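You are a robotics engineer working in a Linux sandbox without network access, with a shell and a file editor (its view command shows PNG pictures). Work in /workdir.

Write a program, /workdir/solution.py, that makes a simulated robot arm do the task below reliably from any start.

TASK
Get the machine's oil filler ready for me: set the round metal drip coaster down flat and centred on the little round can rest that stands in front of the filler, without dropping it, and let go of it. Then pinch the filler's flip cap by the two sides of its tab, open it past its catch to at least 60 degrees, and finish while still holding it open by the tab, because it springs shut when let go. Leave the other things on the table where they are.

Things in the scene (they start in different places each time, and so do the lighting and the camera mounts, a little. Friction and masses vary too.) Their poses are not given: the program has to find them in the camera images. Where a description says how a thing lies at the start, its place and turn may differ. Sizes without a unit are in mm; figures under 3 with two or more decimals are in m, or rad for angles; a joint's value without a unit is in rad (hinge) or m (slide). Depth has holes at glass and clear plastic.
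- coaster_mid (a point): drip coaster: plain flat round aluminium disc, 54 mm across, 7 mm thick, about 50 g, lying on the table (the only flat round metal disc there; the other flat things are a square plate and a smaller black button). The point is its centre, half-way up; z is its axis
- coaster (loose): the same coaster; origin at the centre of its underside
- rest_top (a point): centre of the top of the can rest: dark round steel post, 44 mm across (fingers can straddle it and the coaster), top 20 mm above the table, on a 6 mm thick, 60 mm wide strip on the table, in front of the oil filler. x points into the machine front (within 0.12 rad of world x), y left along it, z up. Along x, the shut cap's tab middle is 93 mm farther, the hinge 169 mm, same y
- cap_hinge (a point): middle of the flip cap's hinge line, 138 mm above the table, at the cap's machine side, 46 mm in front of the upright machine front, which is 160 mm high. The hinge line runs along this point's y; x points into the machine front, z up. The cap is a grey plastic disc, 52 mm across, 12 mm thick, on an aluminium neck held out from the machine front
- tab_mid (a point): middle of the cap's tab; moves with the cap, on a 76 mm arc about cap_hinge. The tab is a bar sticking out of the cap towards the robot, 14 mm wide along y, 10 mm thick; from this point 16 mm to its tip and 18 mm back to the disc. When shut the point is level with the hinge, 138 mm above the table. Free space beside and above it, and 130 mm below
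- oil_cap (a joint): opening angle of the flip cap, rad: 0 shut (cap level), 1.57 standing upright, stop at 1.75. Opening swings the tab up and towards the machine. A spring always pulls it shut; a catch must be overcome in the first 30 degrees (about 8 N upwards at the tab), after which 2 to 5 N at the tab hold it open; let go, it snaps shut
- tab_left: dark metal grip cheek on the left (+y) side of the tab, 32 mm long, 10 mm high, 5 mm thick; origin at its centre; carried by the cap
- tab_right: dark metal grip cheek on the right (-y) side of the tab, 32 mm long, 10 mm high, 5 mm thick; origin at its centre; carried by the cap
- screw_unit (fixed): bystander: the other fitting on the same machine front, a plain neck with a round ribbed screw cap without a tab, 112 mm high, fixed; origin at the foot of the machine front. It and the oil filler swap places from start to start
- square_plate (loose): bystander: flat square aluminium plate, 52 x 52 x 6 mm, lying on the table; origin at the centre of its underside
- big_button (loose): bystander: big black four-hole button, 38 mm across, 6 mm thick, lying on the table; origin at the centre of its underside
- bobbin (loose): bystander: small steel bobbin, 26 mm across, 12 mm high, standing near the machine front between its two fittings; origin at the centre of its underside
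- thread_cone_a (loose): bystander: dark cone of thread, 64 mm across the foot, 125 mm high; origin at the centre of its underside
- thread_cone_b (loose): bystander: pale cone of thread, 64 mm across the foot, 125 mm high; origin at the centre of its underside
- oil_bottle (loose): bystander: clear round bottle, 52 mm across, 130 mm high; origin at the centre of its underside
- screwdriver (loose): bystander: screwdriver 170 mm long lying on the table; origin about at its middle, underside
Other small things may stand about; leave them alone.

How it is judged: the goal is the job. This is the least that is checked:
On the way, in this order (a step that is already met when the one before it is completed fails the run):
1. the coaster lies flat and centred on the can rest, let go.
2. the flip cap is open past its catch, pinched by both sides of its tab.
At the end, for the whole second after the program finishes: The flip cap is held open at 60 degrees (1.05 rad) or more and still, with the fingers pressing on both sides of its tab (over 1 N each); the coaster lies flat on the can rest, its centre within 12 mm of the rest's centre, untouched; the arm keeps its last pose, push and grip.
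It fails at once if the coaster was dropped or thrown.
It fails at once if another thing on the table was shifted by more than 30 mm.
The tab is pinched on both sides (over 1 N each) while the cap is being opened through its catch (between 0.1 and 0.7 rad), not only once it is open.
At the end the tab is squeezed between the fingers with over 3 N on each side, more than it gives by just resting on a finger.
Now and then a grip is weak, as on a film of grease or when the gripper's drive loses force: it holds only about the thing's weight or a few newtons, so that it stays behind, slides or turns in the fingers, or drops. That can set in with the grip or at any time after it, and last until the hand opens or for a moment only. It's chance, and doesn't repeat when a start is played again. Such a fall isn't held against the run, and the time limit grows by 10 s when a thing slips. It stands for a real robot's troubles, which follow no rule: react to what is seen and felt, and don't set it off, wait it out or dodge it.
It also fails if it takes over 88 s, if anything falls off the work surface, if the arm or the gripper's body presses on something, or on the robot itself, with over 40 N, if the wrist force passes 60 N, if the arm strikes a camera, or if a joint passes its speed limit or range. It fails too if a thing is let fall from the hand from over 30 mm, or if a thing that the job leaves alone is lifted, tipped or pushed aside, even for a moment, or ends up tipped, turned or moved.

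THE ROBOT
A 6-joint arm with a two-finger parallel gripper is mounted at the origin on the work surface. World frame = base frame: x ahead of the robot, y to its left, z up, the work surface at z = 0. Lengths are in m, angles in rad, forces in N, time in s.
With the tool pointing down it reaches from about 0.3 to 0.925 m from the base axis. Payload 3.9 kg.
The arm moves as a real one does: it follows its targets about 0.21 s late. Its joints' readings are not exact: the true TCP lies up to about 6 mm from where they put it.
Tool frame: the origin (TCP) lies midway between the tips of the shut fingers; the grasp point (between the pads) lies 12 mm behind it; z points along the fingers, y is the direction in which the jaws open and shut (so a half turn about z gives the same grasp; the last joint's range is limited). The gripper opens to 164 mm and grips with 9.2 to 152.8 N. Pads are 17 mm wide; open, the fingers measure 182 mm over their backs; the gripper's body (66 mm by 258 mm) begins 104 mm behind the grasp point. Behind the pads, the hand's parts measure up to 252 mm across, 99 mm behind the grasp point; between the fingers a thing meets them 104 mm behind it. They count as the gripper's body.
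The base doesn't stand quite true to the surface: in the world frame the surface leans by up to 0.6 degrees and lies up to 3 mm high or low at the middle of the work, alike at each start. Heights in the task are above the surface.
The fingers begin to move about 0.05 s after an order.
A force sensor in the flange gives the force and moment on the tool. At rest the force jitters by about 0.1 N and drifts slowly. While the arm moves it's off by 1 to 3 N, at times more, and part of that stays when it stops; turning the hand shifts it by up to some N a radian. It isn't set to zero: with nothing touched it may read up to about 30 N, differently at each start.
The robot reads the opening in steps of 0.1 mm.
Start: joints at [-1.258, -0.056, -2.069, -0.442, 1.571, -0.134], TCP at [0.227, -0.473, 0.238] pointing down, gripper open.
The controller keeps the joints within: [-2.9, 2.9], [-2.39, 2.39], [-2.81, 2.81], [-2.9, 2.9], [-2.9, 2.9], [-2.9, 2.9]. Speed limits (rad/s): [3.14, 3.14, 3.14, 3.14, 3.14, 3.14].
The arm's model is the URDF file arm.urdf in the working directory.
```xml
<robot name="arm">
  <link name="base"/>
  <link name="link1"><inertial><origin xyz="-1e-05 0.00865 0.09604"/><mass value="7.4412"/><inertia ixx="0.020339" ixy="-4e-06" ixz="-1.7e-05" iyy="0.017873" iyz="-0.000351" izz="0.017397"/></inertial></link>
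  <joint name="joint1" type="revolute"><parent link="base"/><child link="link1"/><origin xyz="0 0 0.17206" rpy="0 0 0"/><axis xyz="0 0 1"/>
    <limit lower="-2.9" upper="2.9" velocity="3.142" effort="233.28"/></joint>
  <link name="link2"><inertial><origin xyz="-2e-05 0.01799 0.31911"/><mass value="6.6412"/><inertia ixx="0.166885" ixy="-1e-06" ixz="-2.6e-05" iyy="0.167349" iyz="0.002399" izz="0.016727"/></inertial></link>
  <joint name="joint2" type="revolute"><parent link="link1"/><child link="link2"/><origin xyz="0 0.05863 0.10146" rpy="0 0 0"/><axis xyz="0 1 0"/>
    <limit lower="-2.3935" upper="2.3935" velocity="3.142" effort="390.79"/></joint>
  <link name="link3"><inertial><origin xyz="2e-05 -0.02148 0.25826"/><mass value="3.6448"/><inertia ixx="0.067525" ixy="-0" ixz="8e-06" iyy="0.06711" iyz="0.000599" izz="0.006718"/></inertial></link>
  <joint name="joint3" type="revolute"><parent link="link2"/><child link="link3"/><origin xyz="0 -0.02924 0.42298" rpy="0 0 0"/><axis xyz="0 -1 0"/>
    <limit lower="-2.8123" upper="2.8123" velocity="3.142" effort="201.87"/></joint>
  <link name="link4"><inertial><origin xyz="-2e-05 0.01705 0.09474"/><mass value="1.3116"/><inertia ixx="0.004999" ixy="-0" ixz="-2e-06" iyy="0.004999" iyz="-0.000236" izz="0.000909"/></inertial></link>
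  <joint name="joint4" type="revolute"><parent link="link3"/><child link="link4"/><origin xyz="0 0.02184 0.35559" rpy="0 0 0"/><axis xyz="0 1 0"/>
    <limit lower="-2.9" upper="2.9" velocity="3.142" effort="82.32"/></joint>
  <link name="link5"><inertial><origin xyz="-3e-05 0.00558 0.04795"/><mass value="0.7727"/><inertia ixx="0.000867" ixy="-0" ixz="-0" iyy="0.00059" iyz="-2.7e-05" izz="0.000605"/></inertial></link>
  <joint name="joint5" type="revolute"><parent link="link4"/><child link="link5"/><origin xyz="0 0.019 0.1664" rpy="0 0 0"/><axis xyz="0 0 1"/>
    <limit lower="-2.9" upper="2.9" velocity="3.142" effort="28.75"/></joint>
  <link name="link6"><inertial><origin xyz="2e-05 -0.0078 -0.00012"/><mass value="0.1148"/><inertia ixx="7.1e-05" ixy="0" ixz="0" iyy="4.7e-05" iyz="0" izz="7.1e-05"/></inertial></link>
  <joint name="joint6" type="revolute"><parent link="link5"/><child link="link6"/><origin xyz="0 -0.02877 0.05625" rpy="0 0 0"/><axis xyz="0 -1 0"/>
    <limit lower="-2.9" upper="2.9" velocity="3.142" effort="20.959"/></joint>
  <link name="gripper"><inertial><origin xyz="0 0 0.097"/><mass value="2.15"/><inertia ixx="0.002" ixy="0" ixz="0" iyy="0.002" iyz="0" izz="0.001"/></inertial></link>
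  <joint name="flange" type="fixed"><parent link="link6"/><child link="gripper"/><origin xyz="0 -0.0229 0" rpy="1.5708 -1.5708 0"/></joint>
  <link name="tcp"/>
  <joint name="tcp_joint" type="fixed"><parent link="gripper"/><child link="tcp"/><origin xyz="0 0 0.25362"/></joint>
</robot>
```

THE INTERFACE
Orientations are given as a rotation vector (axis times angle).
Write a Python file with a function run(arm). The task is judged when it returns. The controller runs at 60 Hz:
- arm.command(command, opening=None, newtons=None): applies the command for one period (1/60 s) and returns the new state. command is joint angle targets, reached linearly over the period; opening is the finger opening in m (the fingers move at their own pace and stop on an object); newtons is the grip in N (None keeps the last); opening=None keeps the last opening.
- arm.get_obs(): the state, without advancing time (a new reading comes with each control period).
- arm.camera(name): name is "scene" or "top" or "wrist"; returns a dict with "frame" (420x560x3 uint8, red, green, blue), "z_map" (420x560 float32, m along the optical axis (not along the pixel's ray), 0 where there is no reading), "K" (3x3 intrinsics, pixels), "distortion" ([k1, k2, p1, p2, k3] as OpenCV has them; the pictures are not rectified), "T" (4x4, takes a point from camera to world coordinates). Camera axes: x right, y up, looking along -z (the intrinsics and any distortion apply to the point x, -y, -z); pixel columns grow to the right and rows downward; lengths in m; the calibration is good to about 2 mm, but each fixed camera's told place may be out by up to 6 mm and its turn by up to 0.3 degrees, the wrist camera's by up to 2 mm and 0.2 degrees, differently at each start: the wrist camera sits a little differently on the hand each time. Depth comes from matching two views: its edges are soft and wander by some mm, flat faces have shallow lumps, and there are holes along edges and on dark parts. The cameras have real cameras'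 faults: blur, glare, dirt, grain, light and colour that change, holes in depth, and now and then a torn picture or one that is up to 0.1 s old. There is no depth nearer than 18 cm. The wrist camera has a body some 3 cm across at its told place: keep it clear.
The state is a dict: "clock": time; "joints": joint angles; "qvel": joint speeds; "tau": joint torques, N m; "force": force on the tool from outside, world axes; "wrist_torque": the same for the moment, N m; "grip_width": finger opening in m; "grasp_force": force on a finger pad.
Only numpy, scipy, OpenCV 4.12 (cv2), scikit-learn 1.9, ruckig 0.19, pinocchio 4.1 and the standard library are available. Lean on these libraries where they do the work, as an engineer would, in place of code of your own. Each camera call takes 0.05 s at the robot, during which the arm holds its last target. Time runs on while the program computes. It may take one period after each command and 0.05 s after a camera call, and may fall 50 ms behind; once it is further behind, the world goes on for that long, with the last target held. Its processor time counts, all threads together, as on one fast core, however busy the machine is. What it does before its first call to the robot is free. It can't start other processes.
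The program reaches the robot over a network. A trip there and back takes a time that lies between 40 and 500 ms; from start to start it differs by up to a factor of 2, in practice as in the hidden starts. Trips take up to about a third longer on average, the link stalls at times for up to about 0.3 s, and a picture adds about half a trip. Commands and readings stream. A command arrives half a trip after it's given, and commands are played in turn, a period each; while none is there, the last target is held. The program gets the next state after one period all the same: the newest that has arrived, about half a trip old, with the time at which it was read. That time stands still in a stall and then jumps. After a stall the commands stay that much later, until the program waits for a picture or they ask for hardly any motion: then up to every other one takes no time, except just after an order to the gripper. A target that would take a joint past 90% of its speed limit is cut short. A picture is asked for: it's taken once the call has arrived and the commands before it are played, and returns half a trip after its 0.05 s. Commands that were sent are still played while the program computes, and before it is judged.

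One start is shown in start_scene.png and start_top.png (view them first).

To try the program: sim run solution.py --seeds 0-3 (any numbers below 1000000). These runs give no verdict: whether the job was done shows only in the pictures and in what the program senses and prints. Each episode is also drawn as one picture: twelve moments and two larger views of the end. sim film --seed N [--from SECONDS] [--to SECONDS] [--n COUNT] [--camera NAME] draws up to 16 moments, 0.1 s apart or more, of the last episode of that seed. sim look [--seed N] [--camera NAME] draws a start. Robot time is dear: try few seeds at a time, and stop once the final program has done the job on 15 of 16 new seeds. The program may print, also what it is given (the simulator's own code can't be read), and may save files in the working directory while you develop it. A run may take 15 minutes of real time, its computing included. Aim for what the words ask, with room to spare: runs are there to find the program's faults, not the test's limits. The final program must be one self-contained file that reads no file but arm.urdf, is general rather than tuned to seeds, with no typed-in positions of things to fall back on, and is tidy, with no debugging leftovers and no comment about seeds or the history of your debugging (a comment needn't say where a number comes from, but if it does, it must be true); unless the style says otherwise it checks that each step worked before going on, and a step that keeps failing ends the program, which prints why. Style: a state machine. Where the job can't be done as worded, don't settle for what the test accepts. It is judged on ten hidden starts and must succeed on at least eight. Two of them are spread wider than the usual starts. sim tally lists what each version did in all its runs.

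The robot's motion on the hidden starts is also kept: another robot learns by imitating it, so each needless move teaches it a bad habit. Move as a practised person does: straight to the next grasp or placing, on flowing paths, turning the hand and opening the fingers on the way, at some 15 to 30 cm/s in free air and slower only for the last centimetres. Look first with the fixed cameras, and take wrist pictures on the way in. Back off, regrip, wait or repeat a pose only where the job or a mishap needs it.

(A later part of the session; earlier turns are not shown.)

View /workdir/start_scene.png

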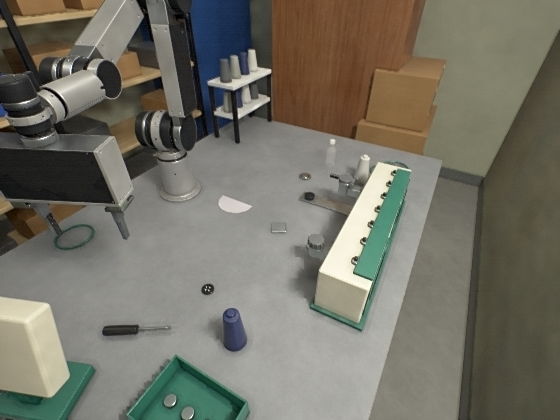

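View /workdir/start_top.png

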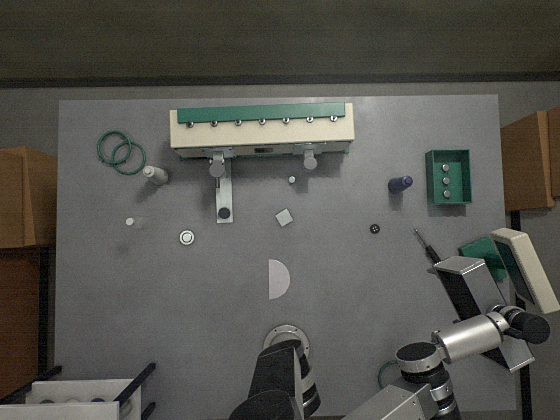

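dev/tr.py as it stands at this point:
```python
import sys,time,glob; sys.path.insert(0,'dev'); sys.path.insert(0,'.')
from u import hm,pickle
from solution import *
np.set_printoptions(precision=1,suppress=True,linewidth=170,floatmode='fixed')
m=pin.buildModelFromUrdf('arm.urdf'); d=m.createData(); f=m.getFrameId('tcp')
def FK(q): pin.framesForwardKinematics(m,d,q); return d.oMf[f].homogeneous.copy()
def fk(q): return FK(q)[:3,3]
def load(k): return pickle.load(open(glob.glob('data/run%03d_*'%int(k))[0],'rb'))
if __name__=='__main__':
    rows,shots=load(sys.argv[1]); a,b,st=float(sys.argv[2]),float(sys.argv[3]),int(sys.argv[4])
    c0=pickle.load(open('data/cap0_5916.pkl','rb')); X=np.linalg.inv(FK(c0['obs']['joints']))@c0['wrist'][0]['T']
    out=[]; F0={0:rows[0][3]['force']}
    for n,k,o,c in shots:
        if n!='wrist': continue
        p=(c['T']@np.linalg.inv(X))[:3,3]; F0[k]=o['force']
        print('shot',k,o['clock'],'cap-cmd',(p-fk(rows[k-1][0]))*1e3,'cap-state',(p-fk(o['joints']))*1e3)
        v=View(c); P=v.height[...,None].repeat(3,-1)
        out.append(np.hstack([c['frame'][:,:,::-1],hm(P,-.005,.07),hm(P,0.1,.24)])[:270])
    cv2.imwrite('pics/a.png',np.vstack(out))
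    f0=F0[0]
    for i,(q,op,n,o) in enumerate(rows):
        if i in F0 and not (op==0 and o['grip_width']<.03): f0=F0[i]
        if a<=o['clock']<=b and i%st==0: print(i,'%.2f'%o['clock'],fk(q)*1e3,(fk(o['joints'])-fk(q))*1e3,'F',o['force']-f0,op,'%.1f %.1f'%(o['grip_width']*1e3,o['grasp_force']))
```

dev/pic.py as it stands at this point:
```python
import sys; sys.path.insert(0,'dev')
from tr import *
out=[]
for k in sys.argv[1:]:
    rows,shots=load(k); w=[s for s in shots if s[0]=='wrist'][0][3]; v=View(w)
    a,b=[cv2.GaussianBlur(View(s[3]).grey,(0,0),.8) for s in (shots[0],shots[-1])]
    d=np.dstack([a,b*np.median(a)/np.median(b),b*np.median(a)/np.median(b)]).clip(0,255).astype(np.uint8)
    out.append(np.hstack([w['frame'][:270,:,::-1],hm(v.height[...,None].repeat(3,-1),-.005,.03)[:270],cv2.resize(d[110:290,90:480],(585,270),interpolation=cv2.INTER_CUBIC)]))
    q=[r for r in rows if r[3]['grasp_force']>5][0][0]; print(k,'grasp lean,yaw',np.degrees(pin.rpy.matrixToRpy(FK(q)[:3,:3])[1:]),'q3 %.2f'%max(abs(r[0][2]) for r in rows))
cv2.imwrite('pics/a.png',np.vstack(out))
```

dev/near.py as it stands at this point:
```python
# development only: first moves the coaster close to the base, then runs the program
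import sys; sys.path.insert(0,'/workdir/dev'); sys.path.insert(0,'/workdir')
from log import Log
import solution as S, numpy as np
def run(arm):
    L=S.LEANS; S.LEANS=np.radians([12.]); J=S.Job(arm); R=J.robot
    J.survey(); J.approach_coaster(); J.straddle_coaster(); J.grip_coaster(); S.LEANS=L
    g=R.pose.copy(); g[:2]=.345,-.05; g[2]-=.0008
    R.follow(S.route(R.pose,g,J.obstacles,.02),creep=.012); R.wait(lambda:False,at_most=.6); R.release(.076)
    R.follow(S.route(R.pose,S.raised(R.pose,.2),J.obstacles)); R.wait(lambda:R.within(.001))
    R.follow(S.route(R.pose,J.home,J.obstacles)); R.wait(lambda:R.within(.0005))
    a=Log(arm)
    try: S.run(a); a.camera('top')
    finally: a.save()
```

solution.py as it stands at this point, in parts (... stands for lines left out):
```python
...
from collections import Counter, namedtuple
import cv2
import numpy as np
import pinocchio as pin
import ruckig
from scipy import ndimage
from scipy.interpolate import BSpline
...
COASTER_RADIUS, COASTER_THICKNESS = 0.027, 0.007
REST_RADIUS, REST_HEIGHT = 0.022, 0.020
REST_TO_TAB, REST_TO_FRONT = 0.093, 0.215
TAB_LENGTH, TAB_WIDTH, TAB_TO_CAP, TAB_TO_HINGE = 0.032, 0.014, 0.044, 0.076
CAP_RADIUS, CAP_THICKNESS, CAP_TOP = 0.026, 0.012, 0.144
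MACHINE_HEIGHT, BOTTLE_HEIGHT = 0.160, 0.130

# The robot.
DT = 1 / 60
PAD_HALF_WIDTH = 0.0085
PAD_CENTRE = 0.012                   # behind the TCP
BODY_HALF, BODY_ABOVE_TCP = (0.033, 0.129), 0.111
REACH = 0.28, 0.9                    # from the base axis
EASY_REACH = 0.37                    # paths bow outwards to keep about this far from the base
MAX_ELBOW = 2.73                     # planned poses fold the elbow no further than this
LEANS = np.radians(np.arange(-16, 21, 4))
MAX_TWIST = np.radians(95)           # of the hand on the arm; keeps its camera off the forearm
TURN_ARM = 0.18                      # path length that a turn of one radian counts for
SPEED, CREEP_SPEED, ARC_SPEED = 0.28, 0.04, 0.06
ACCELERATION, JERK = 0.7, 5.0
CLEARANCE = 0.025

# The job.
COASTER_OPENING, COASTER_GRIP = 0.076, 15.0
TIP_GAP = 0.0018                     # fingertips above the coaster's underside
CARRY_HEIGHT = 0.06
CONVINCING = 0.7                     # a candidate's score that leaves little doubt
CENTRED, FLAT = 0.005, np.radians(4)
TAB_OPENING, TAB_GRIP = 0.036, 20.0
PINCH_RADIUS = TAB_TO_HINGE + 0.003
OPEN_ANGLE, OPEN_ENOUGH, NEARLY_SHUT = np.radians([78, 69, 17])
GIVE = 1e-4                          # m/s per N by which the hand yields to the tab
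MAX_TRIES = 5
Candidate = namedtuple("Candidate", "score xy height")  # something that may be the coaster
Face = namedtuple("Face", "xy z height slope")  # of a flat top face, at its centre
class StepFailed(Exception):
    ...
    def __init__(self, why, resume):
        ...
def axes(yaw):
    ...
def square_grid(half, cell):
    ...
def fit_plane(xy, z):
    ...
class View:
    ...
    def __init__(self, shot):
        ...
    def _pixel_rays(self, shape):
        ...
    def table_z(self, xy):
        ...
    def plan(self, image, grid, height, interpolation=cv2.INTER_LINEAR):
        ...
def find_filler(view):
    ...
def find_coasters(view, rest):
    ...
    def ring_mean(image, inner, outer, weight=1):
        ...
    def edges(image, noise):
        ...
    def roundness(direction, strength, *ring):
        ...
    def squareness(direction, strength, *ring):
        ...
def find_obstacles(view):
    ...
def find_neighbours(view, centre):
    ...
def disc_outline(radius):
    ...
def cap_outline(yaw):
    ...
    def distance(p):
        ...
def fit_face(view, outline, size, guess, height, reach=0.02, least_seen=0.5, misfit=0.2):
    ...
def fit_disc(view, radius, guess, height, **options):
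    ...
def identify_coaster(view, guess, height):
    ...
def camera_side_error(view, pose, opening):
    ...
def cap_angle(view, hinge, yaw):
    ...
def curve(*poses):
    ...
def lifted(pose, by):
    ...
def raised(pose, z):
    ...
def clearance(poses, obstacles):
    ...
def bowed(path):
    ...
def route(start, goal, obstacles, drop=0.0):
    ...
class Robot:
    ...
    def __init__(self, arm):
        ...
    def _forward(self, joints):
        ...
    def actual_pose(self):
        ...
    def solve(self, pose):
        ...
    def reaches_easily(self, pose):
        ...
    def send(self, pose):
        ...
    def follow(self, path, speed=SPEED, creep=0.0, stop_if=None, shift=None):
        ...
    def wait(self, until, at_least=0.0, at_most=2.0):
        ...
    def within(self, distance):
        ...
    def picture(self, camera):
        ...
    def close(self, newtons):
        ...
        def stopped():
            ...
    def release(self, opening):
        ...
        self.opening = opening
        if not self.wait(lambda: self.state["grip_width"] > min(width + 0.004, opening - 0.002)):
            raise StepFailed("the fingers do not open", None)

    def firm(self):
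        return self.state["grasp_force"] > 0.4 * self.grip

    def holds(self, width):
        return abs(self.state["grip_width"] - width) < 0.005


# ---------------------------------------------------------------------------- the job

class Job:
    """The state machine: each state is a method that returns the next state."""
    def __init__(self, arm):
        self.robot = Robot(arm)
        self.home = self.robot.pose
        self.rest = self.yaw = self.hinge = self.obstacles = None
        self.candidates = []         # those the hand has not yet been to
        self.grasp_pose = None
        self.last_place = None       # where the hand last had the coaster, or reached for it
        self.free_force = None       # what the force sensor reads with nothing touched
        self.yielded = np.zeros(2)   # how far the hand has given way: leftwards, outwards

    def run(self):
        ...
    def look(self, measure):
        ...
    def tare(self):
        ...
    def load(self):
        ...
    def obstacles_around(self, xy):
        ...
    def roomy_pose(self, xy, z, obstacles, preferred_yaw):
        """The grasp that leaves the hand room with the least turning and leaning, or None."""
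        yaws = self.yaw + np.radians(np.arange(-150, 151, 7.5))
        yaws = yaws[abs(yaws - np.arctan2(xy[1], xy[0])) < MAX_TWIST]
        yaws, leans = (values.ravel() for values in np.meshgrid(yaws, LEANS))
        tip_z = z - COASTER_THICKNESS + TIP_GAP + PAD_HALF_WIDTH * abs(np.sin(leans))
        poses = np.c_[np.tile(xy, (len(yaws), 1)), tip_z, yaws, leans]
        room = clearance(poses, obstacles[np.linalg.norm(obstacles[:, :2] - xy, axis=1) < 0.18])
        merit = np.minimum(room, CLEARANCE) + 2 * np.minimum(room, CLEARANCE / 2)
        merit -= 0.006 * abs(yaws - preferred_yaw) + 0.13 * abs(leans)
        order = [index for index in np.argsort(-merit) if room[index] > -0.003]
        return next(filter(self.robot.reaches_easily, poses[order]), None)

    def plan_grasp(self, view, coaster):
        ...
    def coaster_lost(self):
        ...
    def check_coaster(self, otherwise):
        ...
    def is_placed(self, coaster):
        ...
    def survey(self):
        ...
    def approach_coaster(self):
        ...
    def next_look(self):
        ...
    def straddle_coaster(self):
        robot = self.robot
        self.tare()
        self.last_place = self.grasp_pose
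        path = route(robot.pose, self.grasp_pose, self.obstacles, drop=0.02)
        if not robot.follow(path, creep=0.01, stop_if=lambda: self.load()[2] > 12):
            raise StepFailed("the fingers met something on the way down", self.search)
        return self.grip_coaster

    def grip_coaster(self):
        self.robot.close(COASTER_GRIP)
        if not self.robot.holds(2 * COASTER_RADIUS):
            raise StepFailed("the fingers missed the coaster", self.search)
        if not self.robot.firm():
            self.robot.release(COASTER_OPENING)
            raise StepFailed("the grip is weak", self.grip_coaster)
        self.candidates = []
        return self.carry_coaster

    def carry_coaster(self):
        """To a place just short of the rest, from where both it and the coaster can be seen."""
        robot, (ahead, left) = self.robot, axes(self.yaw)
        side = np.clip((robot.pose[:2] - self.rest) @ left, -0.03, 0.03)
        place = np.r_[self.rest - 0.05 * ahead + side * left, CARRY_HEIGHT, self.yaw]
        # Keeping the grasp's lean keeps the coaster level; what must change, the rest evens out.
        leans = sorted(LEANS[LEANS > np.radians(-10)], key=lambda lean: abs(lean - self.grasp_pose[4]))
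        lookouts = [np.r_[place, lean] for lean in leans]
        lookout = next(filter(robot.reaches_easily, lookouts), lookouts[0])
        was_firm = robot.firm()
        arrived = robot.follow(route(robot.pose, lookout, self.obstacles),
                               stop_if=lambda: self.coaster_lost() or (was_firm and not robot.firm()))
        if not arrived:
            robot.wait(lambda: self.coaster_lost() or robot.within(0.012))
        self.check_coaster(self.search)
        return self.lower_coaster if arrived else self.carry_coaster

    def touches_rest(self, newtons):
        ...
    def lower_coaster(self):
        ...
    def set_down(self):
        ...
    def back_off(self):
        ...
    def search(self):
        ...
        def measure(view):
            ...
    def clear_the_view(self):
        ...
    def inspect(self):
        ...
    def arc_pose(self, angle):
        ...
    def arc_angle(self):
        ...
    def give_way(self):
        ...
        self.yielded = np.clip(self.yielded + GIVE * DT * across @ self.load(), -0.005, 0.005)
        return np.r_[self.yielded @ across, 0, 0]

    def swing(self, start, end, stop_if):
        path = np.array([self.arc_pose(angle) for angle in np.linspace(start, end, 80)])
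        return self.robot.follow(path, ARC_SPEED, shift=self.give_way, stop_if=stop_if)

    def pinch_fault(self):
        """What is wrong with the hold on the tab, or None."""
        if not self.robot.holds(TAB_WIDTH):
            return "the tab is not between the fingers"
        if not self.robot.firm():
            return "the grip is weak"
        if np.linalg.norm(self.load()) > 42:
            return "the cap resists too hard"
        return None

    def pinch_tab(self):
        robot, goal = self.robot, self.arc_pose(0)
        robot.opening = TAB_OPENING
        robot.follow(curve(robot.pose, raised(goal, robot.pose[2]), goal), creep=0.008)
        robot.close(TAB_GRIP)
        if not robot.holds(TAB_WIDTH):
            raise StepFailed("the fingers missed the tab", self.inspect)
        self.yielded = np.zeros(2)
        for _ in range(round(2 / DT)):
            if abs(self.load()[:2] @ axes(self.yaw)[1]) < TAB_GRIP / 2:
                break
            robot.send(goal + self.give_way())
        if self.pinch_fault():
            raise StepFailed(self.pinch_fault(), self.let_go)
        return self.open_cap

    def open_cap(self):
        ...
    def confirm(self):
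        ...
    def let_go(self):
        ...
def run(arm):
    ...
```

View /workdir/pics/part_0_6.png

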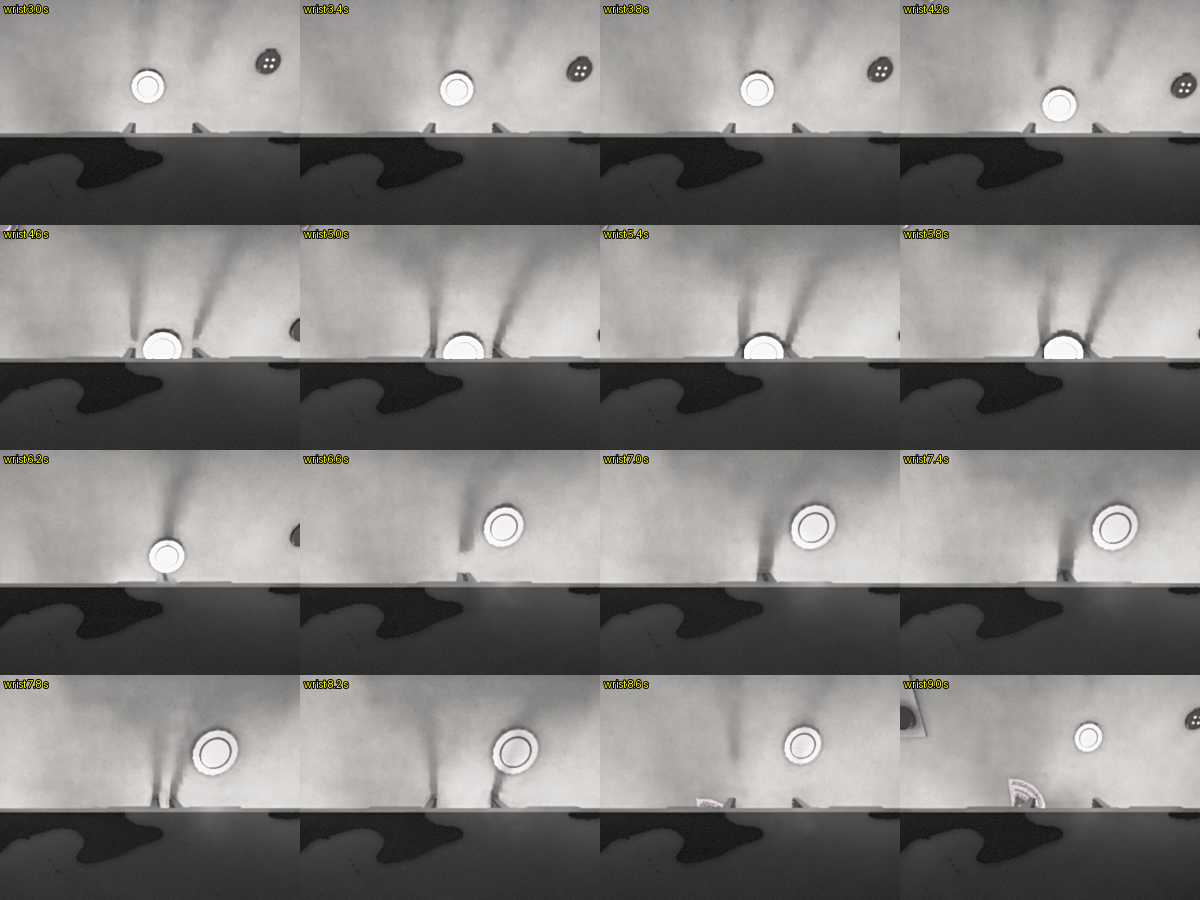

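```bash
cd /workdir; sed -i 's/    L=S.LEANS;/    arm=Log(arm); L=S.LEANS;/; s/    a=Log(arm)/    a=arm/' dev/near.py; sim run dev/near.py --seeds 6-6; python dev/tr.py 18 4.9 6.6 5 | cut -c1-120; python dev/pic.py 18;  python dev/tr.py 18 0 0 5 >/dev/null; python - <<'E'
import sys; sys.path.insert(0,'dev')
from tr import *
rows,_=load(18); g=[i for i,r in enumerate(rows) if r[3]['grasp_force']>5]; 
for i in [g[0]]+[b for a,b in zip(g,g[1:]) if b-a>20]: print(fk(rows[i][0])*1e3,np.degrees(pin.rpy.matrixToRpy(FK(rows[i][0])[:3,:3])[1:]))
E
```

View /workdir/pics/a.png

```text
seed 6: ran (30.52 s, 0.42 s of it while the program computed)
  peaks (forces smoothed over 0.04 s; joint_speed as a share of its limit): {'wrist_N': 15.05, 'joint_speed': 0.4}
  printed:
    The coaster lies on the rest, 1.1 mm off centre.
    Done: holding the cap open at 78 degrees.
    saved data/run018_5790.pkl
seed 6 drawn, picture: /workdir/pics/film_43_6.png
1 run
shot 157 3.4667 cap-cmd [-0.8 -1.6  0.9] cap-state [-0.4 -1.1  0.7]
shot 856 16.05 cap-cmd [-0.0 -0.5  0.3] cap-state [-0.1 -0.3  0.2]
shot 1102 20.6417 cap-cmd [-0.0 -0.4 -0.1] cap-state [-0.0 -0.2 -0.0]
shot 1299 24.2917 cap-cmd [-0.4  0.1 -0.9] cap-state [-0.2  0.1 -0.6]
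shot 1546 28.7583 cap-cmd [0.0 0.5 1.4] cap-state [-0.2  0.0 -0.1]
245 4.94 [ 414.5 -122.0    4.5] [ 0.2 -0.2  2.2] F [-0.2  0.3  0.4] 0.0 76.0 0.0
250 5.02 [ 414.5 -122.0    4.5] [ 0.2 -0.1  1.2] F [-0.8  0.6  0.7] 0.0 76.0 0.0
255 5.12 [ 414.5 -122.0    4.5] [ 0.2 -0.1  0.6] F [-0.4  0.5  0.5] 0.0 70.0 0.0
260 5.19 [ 414.5 -122.0    4.5] [ 0.1 -0.1  0.4] F [-0.4  0.5  0.3] 0.0 59.9 0.0
265 5.28 [ 414.5 -122.0    4.5] [ 0.2 -0.1  0.3] F [-0.9  0.6  2.1] 0.0 51.3 15.0
270 5.37 [ 414.5 -122.0    4.6] [ 0.2 -0.1  0.1] F [-1.1  0.7  3.1] 0.0 51.2 15.0
275 5.45 [ 414.5 -122.0    6.5] [ 0.6 -0.2 -1.6] F [ 1.9  2.2 20.1] 0.0 46.1 13.6
280 5.53 [ 414.4 -121.9   12.6] [ 1.6 -0.6 -7.3] F [ 0.3 -0.1  5.2] 0.0 44.5 2.7
285 5.60 [ 413.9 -121.4   23.6] [  2.0  -1.2 -18.3] F [ 0.8 -0.5  7.1] 0.0 44.2 3.9
290 5.70 [ 411.9 -119.3   39.2] [  3.7  -3.1 -33.9] F [ 0.7 -0.1  6.4] 0.0 44.6 3.6
295 5.77 [ 404.8 -111.9   56.5] [ 10.2 -10.2 -50.9] F [ 0.8 -0.2  6.3] 0.0 43.1 3.7
300 5.86 [389.3 -95.9  60.0] [ 24.7 -25.8 -51.6] F [ 0.8  0.0 -0.7] 0.0 25.2 0.0
305 5.95 [373.1 -79.1  60.0] [ 39.4 -41.8 -44.9] F [ 0.1  1.0 -2.1] 0.0 4.5 0.0
310 6.03 [357.3 -62.7  59.5] [ 54.4 -57.2 -34.9] F [ 0.5 -0.9 -1.5] 0.0 1.0 0.0
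315 6.10 [346.0 -51.1  49.6] [ 63.1 -65.7 -13.1] F [ 0.2 -1.4  0.5] 0.0 0.4 0.0
320 6.19 [345.0 -50.0  34.7] [ 56.8 -57.9  14.0] F [ 0.6 -0.9  1.6] 0.0 0.4 0.0
325 6.28 [345.0 -50.0  24.4] [ 43.5 -43.8  30.7] F [ 0.5 -0.2  2.4] 0.0 0.4 0.0
330 6.36 [345.0 -50.0  18.5] [ 31.2 -30.8  38.5] F [0.2 1.2 2.7] 0.0 0.4 0.0
335 6.45 [345.0 -50.0  15.0] [ 17.5 -16.7  37.8] F [-1.8  1.6  1.4] 0.0 0.4 0.0
340 6.53 [345.0 -50.0  11.7] [ 9.8 -9.0 33.0] F [-1.6  1.1  0.6] 0.0 0.4 0.0
18 grasp lean,yaw [12.0 -1.8] q3 2.67
[ 414.5 -122.0    4.5] [12.0 -1.8]
[ 401.5 -121.5    2.9] [ 0.0 -1.7]
[550.5 241.8 126.8] [ 0.0 -1.7]
```

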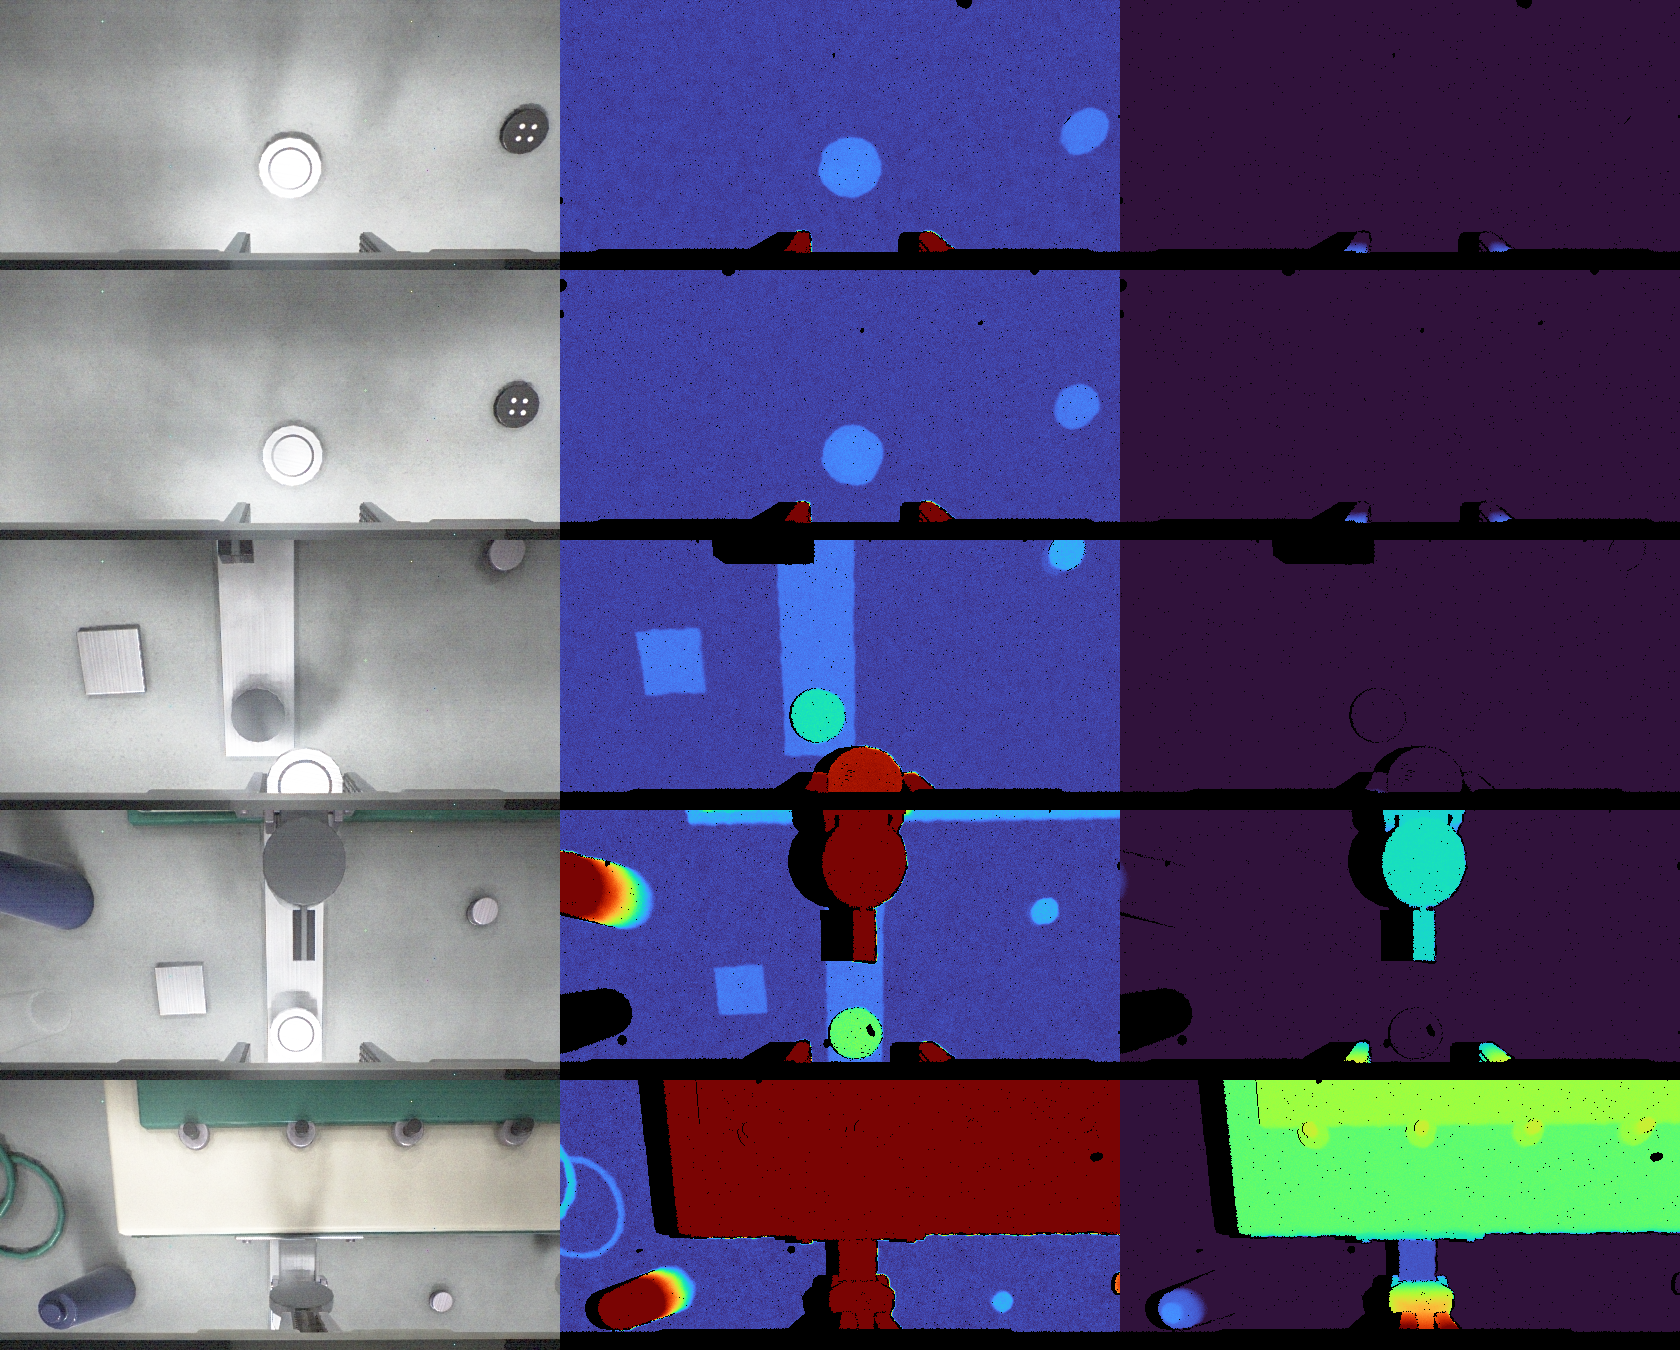

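```bash
cd /workdir; python - <<'E'
s=open('solution.py').read()
def rep(a,b,n=1):
    global s
    assert s.count(a)==n,(a,s.count(a))
    s=s.replace(a,b)
def between(a,b,new):
    global s
    i=s.index(a); j=s.index(b,i); s=s[:i]+new+s[j:]
rep("TIP_GAP = 0.0018 ","TIP_GAP = 0.0012 ")
rep("CARRY_HEIGHT = 0.06\n","FULL_GRIP_WIDTH = 0.0524, 0.057      # any narrower, and the pads have only the coaster's edge\nCARRY_HEIGHT = 0.06\n")
rep("PAD_HALF_WIDTH = 0.0085\n","")
rep('''        tip_z = z - COASTER_THICKNESS + TIP_GAP + PAD_HALF_WIDTH * abs(np.sin(leans))
        poses = np.c_[np.tile(xy, (len(yaws), 1)), tip_z, yaws, leans]
''','''        # A leaning pad dips at one corner: raise it, and take the coaster nearer to that corner.
        tip_z = z - COASTER_THICKNESS + TIP_GAP + self.depth_trim + 0.007 * abs(leans)
        back = np.clip(0.02 * leans, -0.004, 0.004)
        poses = np.c_[xy[0] - back * np.cos(yaws), xy[1] - back * np.sin(yaws), tip_z, yaws, leans]
''')
rep('''        self.grasp_pose = None
''','''        self.grasp_pose = None
        self.depth_trim = 0.0        # what failed grips have taught about the grasp's z
''')
between('    def grip_coaster(','    def carry_coaster(','''    def grip_coaster(self):
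        robot = self.robot
        robot.close(COASTER_GRIP)
        if robot.state["grip_width"] < FULL_GRIP_WIDTH[0]:
            self.depth_trim = max(self.depth_trim - 0.0012, -0.002)
            raise StepFailed("the pads did not get a full hold of the coaster", self.search)
        if robot.state["grip_width"] > FULL_GRIP_WIDTH[1]:
            if self.load()[2] > 5:
                self.depth_trim += 0.001
            raise StepFailed("the fingers stuck before they reached the coaster", self.search)
        if not robot.firm():
            robot.release(COASTER_OPENING)
            raise StepFailed("the grip is weak", self.grip_coaster)
        self.candidates = []
        return self.carry_coaster

''')
rep('''        if not robot.follow(path, creep=0.01, stop_if=lambda: self.load()[2] > 12):
''','''        robot.follow(path, creep=0.01, stop_if=lambda: self.load()[2] > 12)
        if robot.pose[2] > self.grasp_pose[2] + 0.001:
''')
rep('''    def holds(self, width):
        return abs(self.state["grip_width"] - width) < 0.005
''','')
rep('''        return self.state["grasp_force"] > 0.4 * self.grip

''','''        return self.state["grasp_force"] > 0.4 * self.grip
''')
rep('''    def pinch_fault(self):''','''    def has_tab(self):
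        return abs(self.robot.state["grip_width"] - TAB_WIDTH) < 0.005

    def pinch_fault(self):''')
s=s.replace("self.robot.holds(TAB_WIDTH)","self.has_tab()").replace("robot.holds(TAB_WIDTH)","self.has_tab()")
assert 'holds(' not in s
open('solution.py','w').write(s)
E
sim run dev/near.py --seeds 6-6; python dev/pic.py 19;  python dev/tr.py 19 0 0 5 >/dev/null; python - <<'E'
import sys; sys.path.insert(0,'dev')
from tr import *
rows,_=load(19); g=[i for i,r in enumerate(rows) if r[3]['grasp_force']>5]; 
for i in [g[0]]+[b for a,b in zip(g,g[1:]) if b-a>20]: print(fk(rows[i][0])*1e3,np.degrees(pin.rpy.matrixToRpy(FK(rows[i][0])[:3,:3])[1:]),rows[i+6][3]['grip_width'])
E
```

```bash
cd /workdir; cp $(ls -t pics/film_*_6.png | head -1) pics/b.png
```

View /workdir/pics/b.png

```text
seed 6: ran (30.65 s, 0.52 s of it while the program computed)
  peaks (forces smoothed over 0.04 s; joint_speed as a share of its limit): {'wrist_N': 14.99, 'joint_speed': 0.4}
  printed:
    The coaster lies on the rest, 1.8 mm off centre.
    Done: holding the cap open at 78 degrees.
    saved data/run019_5790.pkl
seed 6 drawn, picture: /workdir/pics/film_44_6.png
1 run
19 grasp lean,yaw [12.0 -1.8] q3 2.66
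[ 410.5 -121.9    3.7] [12.0 -1.8] 0.052788
[ 408.5 -119.5    2.3] [ 0.0 -1.6] 0.053
[550.1 241.5 126.8] [-0.0 -1.6] 0.013886
```

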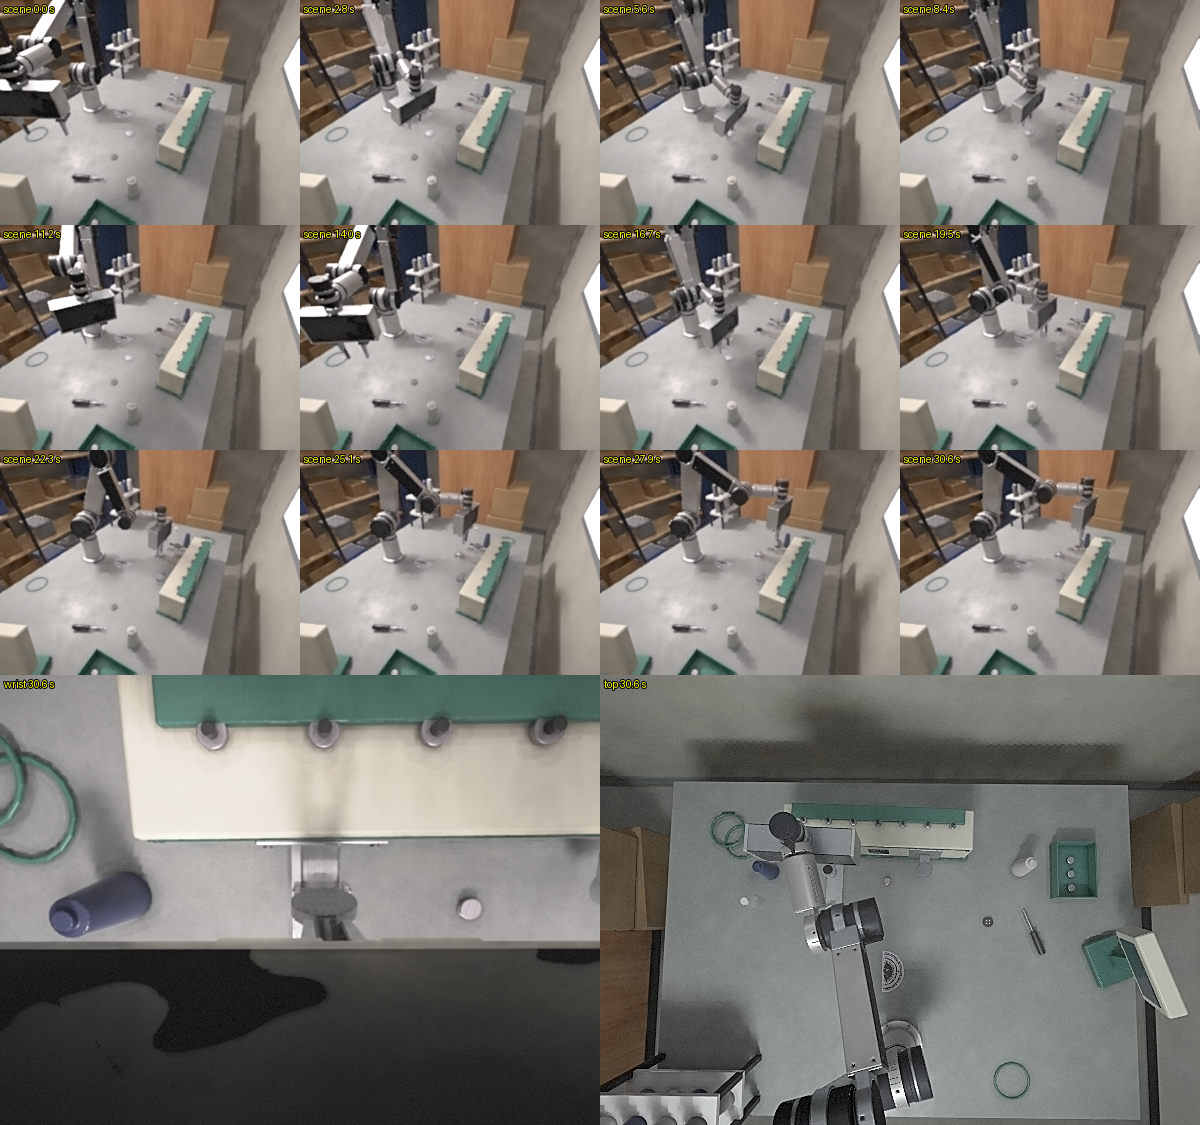

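```bash
cd /workdir; python dev/tr.py 19 5.0 6.2 2 | cut -c1-120 | grep -v shot; echo; python dev/tr.py 19 17.4 18.8 3 | cut -c1-120| grep -v shot; echo;  python dev/tr.py 12 4.9 6.6 3 | cut -c1-120| grep -v shot
```

```text
246 5.02 [ 410.5 -121.9    3.7] [ 0.2 -0.2  2.0] F [-0.5  0.5 -0.1] 0.0 76.0 0.0
248 5.05 [ 410.5 -121.9    3.7] [ 0.2 -0.1  1.6] F [-0.2  0.4 -0.3] 0.0 76.0 0.0
250 5.09 [ 410.5 -121.9    3.7] [ 0.2 -0.1  1.2] F [-0.3  0.2 -0.4] 0.0 76.0 0.0
252 5.13 [ 410.5 -121.9    3.7] [ 0.2 -0.1  0.9] F [ 0.0  0.2 -0.5] 0.0 74.9 0.0
254 5.17 [ 410.5 -121.9    3.7] [ 0.2 -0.1  0.7] F [ 0.0  0.3 -0.5] 0.0 71.9 0.0
256 5.19 [ 410.5 -121.9    3.7] [ 0.1 -0.1  0.6] F [-0.0  0.4 -0.4] 0.0 68.9 0.0
258 5.22 [ 410.5 -121.9    3.7] [ 0.1 -0.1  0.5] F [-0.2  0.4 -0.4] 0.0 65.7 0.0
260 5.25 [ 410.5 -121.9    3.7] [ 0.1 -0.1  0.4] F [-0.2  0.1 -0.4] 0.0 61.1 0.0
262 5.30 [ 410.5 -121.9    3.7] [ 0.1 -0.1  0.3] F [ 0.1  0.6 -0.4] 0.0 53.8 0.5
264 5.33 [ 410.5 -121.9    3.7] [ 0.1 -0.1  0.3] F [-1.0  0.6  1.7] 0.0 52.8 15.0
266 5.37 [ 410.5 -121.9    3.7] [ 0.2 -0.1  0.3] F [-0.8  0.5  2.4] 0.0 52.8 15.0
268 5.40 [ 410.5 -121.9    3.8] [ 0.2 -0.1  0.2] F [-1.0  0.7  2.8] 0.0 52.8 15.0
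270 5.43 [ 410.5 -121.9    4.2] [ 0.2 -0.1 -0.2] F [-1.2  0.8  3.1] 0.0 52.8 15.0
272 5.47 [ 410.5 -121.9    5.0] [ 0.2 -0.1 -1.1] F [-0.9  0.8  3.6] 0.0 52.8 15.0
274 5.50 [ 410.5 -121.9    6.5] [ 0.2 -0.1 -2.6] F [-0.2  0.4 -0.0] 0.0 53.1 8.2
276 5.53 [ 410.5 -121.8    8.8] [ 0.1 -0.1 -5.0] F [-0.1  0.5  0.4] 0.0 53.4 4.2
278 5.56 [ 410.4 -121.8   11.8] [ 0.2 -0.1 -8.0] F [-0.1 -0.2  0.4] 0.0 53.5 3.6
280 5.60 [ 410.3 -121.6   15.6] [  0.3  -0.3 -11.8] F [-0.2  0.1  0.1] 0.0 53.5 3.4
282 5.62 [ 410.1 -121.4   20.2] [  0.5  -0.5 -16.4] F [0.2 0.3 0.5] 0.0 53.5 3.4
284 5.66 [ 409.7 -121.0   25.5] [  0.8  -0.9 -21.8] F [ 0.2 -0.2  0.2] 0.0 53.5 3.3
286 5.70 [ 409.1 -120.4   31.6] [  1.4  -1.5 -27.9] F [-0.2  0.3  0.1] 0.0 53.5 3.3
288 5.73 [ 408.1 -119.3   38.4] [  2.4  -2.6 -34.6] F [ 0.2 -0.0 -0.1] 0.0 53.5 3.3
290 5.75 [ 406.5 -117.5   45.7] [  4.0  -4.4 -41.9] F [ 0.0  0.2 -0.6] 0.0 53.5 3.3
292 5.80 [ 403.7 -114.4   52.9] [  6.3  -7.3 -48.8] F [-0.1 -0.1 -1.4] 0.0 53.5 3.3
294 5.83 [ 399.1 -109.3   58.5] [ 10.4 -12.1 -53.7] F [-0.3  0.0 -1.8] 0.0 53.4 3.3
296 5.86 [ 393.0 -102.7   60.0] [ 16.2 -18.6 -54.5] F [-0.0  0.4 -2.6] 0.0 53.0 3.1
298 5.90 [386.8 -95.8  60.0] [ 22.5 -25.5 -52.3] F [1.9 0.8 1.5] 0.0 44.6 1.6
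300 5.93 [380.5 -88.9  60.0] [ 28.9 -32.4 -49.8] F [ 0.5  0.1 -1.5] 0.0 34.7 0.0
302 5.97 [374.2 -82.0  60.0] [ 35.0 -39.1 -46.9] F [ 0.3  0.7 -2.3] 0.0 24.7 0.0
304 5.98 [367.9 -75.1  60.0] [ 41.2 -45.9 -45.2] F [ 0.2  0.6 -2.4] 0.0 19.7 0.0
306 6.03 [361.7 -68.3  60.0] [ 47.0 -52.3 -40.3] F [ 0.4 -0.5 -2.5] 0.0 8.7 0.0
308 6.07 [355.7 -61.8  59.3] [ 52.3 -58.0 -33.7] F [ 0.5 -0.7 -1.6] 0.0 3.6 0.0
310 6.09 [350.4 -55.9  56.6] [ 57.0 -63.1 -27.1] F [ 0.5 -1.7 -0.3] 0.0 2.1 0.0
312 6.13 [346.7 -51.8  51.4] [ 59.1 -65.0 -15.1] F [ 0.1 -0.6 -1.1] 0.0 0.8 0.0
314 6.17 [345.2 -50.2  44.9] [ 59.0 -64.2  -3.3] F [ 2.1 -2.0  0.5] 0.0 0.4 0.0
316 6.19 [345.0 -50.0  38.7] [ 57.3 -62.0   6.3] F [ 1.1 -1.4  1.1] 0.0 0.4 0.0

933 17.43 [ 408.5 -119.5    2.3] [ 0.6 -0.2  9.5] F [-0.0  1.1  0.3] 0.076 76.0 0.0
936 17.47 [ 408.5 -119.5    2.3] [ 0.6 -0.2  8.3] F [0.3 0.5 0.0] 0.076 76.0 0.0
939 17.52 [ 408.5 -119.5    2.3] [ 0.5 -0.2  6.5] F [0.3 0.4 0.0] 0.0 76.0 0.0
942 17.57 [ 408.5 -119.5    2.3] [ 0.4 -0.1  5.2] F [ 0.4  0.8 -0.4] 0.0 76.0 0.0
945 17.62 [ 408.5 -119.5    2.3] [ 0.3 -0.1  3.5] F [-0.2  1.0 -0.7] 0.0 76.0 0.0
948 17.68 [ 408.5 -119.5    2.3] [ 0.2 -0.0  2.4] F [-0.4  0.6 -0.6] 0.0 76.0 0.0
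951 17.73 [ 408.5 -119.5    2.3] [0.2 0.0 1.6] F [ 0.2  0.7 -0.2] 0.0 76.0 0.0
954 17.77 [ 408.5 -119.5    2.3] [0.1 0.0 1.1] F [0.3 0.6 0.3] 0.0 74.9 0.0
957 17.82 [ 408.5 -119.5    2.3] [ 0.1 -0.0  0.8] F [ 0.3  0.5 -0.0] 0.0 70.0 0.0
960 17.87 [ 408.5 -119.5    2.3] [ 0.1 -0.0  0.6] F [ 0.2  0.4 -0.2] 0.0 64.6 0.0
963 17.93 [ 408.5 -119.5    2.3] [ 0.1 -0.0  0.4] F [0.1 0.3 0.3] 0.0 56.3 0.0
966 17.98 [ 408.5 -119.5    2.3] [ 0.1 -0.0  0.3] F [-0.5  0.8  2.0] 0.0 53.0 15.0
969 18.02 [ 408.5 -119.5    2.3] [ 0.2 -0.1  0.3] F [-0.4  1.0  2.6] 0.0 53.0 15.0
972 18.07 [ 408.5 -119.5    2.7] [ 0.2 -0.1 -0.2] F [-0.9  1.0  3.5] 0.0 53.0 15.0
975 18.12 [ 408.5 -119.5    4.2] [ 0.3 -0.1 -1.7] F [-0.9  1.2  4.3] 0.0 53.0 15.0
978 18.18 [ 408.5 -119.3    7.3] [ 0.3 -0.3 -4.8] F [-1.1  1.3  5.1] 0.0 53.0 15.0
981 18.23 [ 408.5 -118.8   12.1] [ 0.3 -0.8 -9.6] F [-1.4  1.2  5.4] 0.0 53.0 15.0
984 18.27 [ 408.5 -117.6   18.6] [  0.2  -2.1 -16.1] F [-1.3  1.1  5.7] 0.0 53.0 15.0
987 18.32 [ 408.6 -114.8   26.5] [  0.2  -4.8 -23.9] F [-1.4  1.3  5.8] 0.0 53.0 15.0
990 18.38 [ 408.7 -109.7   35.2] [  0.1  -9.9 -32.6] F [-0.6  1.0  3.1] 0.0 53.0 15.0
993 18.42 [ 408.8 -101.5   43.6] [ -0.3 -18.0 -41.0] F [ 0.2  0.8 -1.1] 0.0 53.0 15.0
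996 18.48 [409.0 -90.4  50.5] [ -1.2 -28.8 -47.1] F [ 0.2  0.4 -1.4] 0.0 53.0 15.0
999 18.52 [409.2 -77.4  55.3] [ -2.0 -41.3 -50.1] F [ 0.1  1.3 -1.9] 0.0 53.0 15.0
1002 18.57 [409.4 -63.7  58.2] [ -2.3 -54.5 -50.4] F [ 0.1  0.5 -2.6] 0.0 53.0 15.0
1005 18.62 [409.6 -49.8  59.6] [ -2.4 -67.4 -46.8] F [ 0.3 -0.4 -2.4] 0.0 53.0 15.0
1008 18.68 [409.9 -35.8  60.0] [ -2.4 -79.4 -41.5] F [ 0.2 -1.5 -1.6] 0.0 53.0 15.0
1011 18.71 [410.1 -21.8  60.0] [ -2.4 -91.2 -37.3] F [ 1.1 -1.9 -1.2] 0.0 53.0 15.0
1014 18.77 [410.3  -7.8  60.0] [ -2.1 -98.3 -28.3] F [ 0.5 -1.2  0.1] 0.0 53.0 15.0

240 4.95 [531.0 116.5  34.3] [-11.8  -8.1  41.3] F [-0.6  0.1  0.6] 0.076 76.0 0.0
243 5.01 [531.0 116.5  26.8] [-10.5  -7.2  47.4] F [-0.7 -0.0  0.7] 0.076 76.0 0.0
246 5.06 [531.0 116.5  20.8] [-8.7 -5.9 51.2] F [-0.2  0.7  1.2] 0.076 76.0 0.0
249 5.09 [531.0 116.5  16.4] [-7.3 -4.9 53.4] F [-0.4  1.0  1.7] 0.076 76.0 0.0
252 5.16 [531.0 116.5  13.5] [-4.5 -3.1 50.4] F [0.2 0.8 1.2] 0.076 76.0 0.0
255 5.21 [531.0 116.5  11.3] [-2.9 -2.1 46.7] F [0.8 0.7 0.9] 0.076 76.0 0.0
258 5.26 [531.0 116.5   9.3] [-1.7 -1.3 42.0] F [0.8 1.1 0.7] 0.076 76.0 0.0
261 5.31 [531.0 116.5   7.3] [-0.9 -0.7 37.0] F [1.3 1.1 0.4] 0.076 76.0 0.0
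264 5.36 [531.0 116.5   5.3] [-0.5 -0.3 32.1] F [ 0.9  0.9 -0.3] 0.076 76.0 0.0
267 5.40 [531.0 116.5   3.4] [-0.3 -0.1 28.8] F [ 0.9  0.8 -1.2] 0.076 76.0 0.0
270 5.46 [531.0 116.5   1.7] [-0.1  0.1 24.1] F [ 0.5  0.9 -1.4] 0.076 76.0 0.0
273 5.51 [531.0 116.5   1.0] [-0.1  0.2 20.4] F [-0.2  0.8 -1.1] 0.076 76.0 0.0
276 5.55 [531.0 116.5   0.9] [-0.1  0.2 17.3] F [ 0.1  1.0 -0.1] 0.076 76.0 0.0
279 5.61 [531.0 116.5   0.9] [-0.0  0.2 13.6] F [ 0.5  1.1 -0.4] 0.076 76.0 0.0
282 5.63 [531.0 116.5   0.9] [ 0.0  0.2 12.2] F [0.6 1.0 0.0] 0.076 76.0 0.0
285 5.70 [531.0 116.5   0.9] [0.1 0.2 8.9] F [-0.2  1.0  0.4] 0.076 76.0 0.0
288 5.74 [531.0 116.5   0.9] [0.1 0.2 7.0] F [-0.1  0.4 -0.1] 0.076 76.0 0.0
291 5.80 [531.0 116.5   0.9] [0.1 0.1 4.7] F [0.5 0.4 0.2] 0.0 76.0 0.0
294 5.85 [531.0 116.5   0.9] [0.1 0.1 3.3] F [0.7 0.1 0.1] 0.0 76.0 0.0
297 5.91 [531.0 116.5   0.9] [0.0 0.1 2.1] F [0.2 0.6 0.4] 0.0 76.0 0.0
300 5.96 [531.0 116.5   0.9] [0.1 0.1 1.4] F [0.2 0.8 0.3] 0.0 76.0 0.0
303 6.01 [531.0 116.5   0.9] [0.1 0.1 1.0] F [0.2 0.7 0.1] 0.0 76.0 0.0
306 6.06 [531.0 116.5   0.9] [0.1 0.0 0.7] F [0.2 0.7 0.1] 0.0 74.3 0.0
309 6.11 [531.0 116.5   0.9] [0.1 0.0 0.5] F [0.3 0.2 1.0] 0.0 68.9 0.2
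312 6.16 [531.0 116.5   0.9] [ 0.2 -0.1  0.5] F [0.5 0.1 1.0] 0.0 62.2 0.3
315 6.20 [531.0 116.5   0.9] [ 0.2 -0.1  0.4] F [ 0.6 -0.1  1.3] 0.0 56.3 0.4
318 6.26 [531.0 116.5   0.9] [ 0.3 -0.1  0.4] F [ 0.3 -0.5  2.4] 0.0 53.2 15.0
321 6.31 [531.0 116.5   0.9] [ 0.3 -0.1  0.4] F [-0.3 -0.6  3.4] 0.0 53.2 15.1
324 6.36 [531.0 116.5   1.2] [ 0.3 -0.1  0.1] F [-0.3 -0.3  4.0] 0.0 53.2 15.1
327 6.41 [531.0 116.5   2.2] [ 0.3 -0.1 -1.0] F [-0.7 -0.4  4.6] 0.0 53.2 15.1
330 6.46 [531.0 116.4   4.8] [ 0.4 -0.1 -3.5] F [-1.1 -0.7  5.3] 0.0 53.2 15.2
333 6.51 [530.8 116.2   9.0] [ 0.5  0.2 -7.7] F [-0.8 -0.7  5.8] 0.0 53.2 15.2
336 6.56 [530.3 115.5  14.9] [  1.0   0.9 -13.7] F [-1.1 -0.8  6.0] 0.0 53.2 15.2
```

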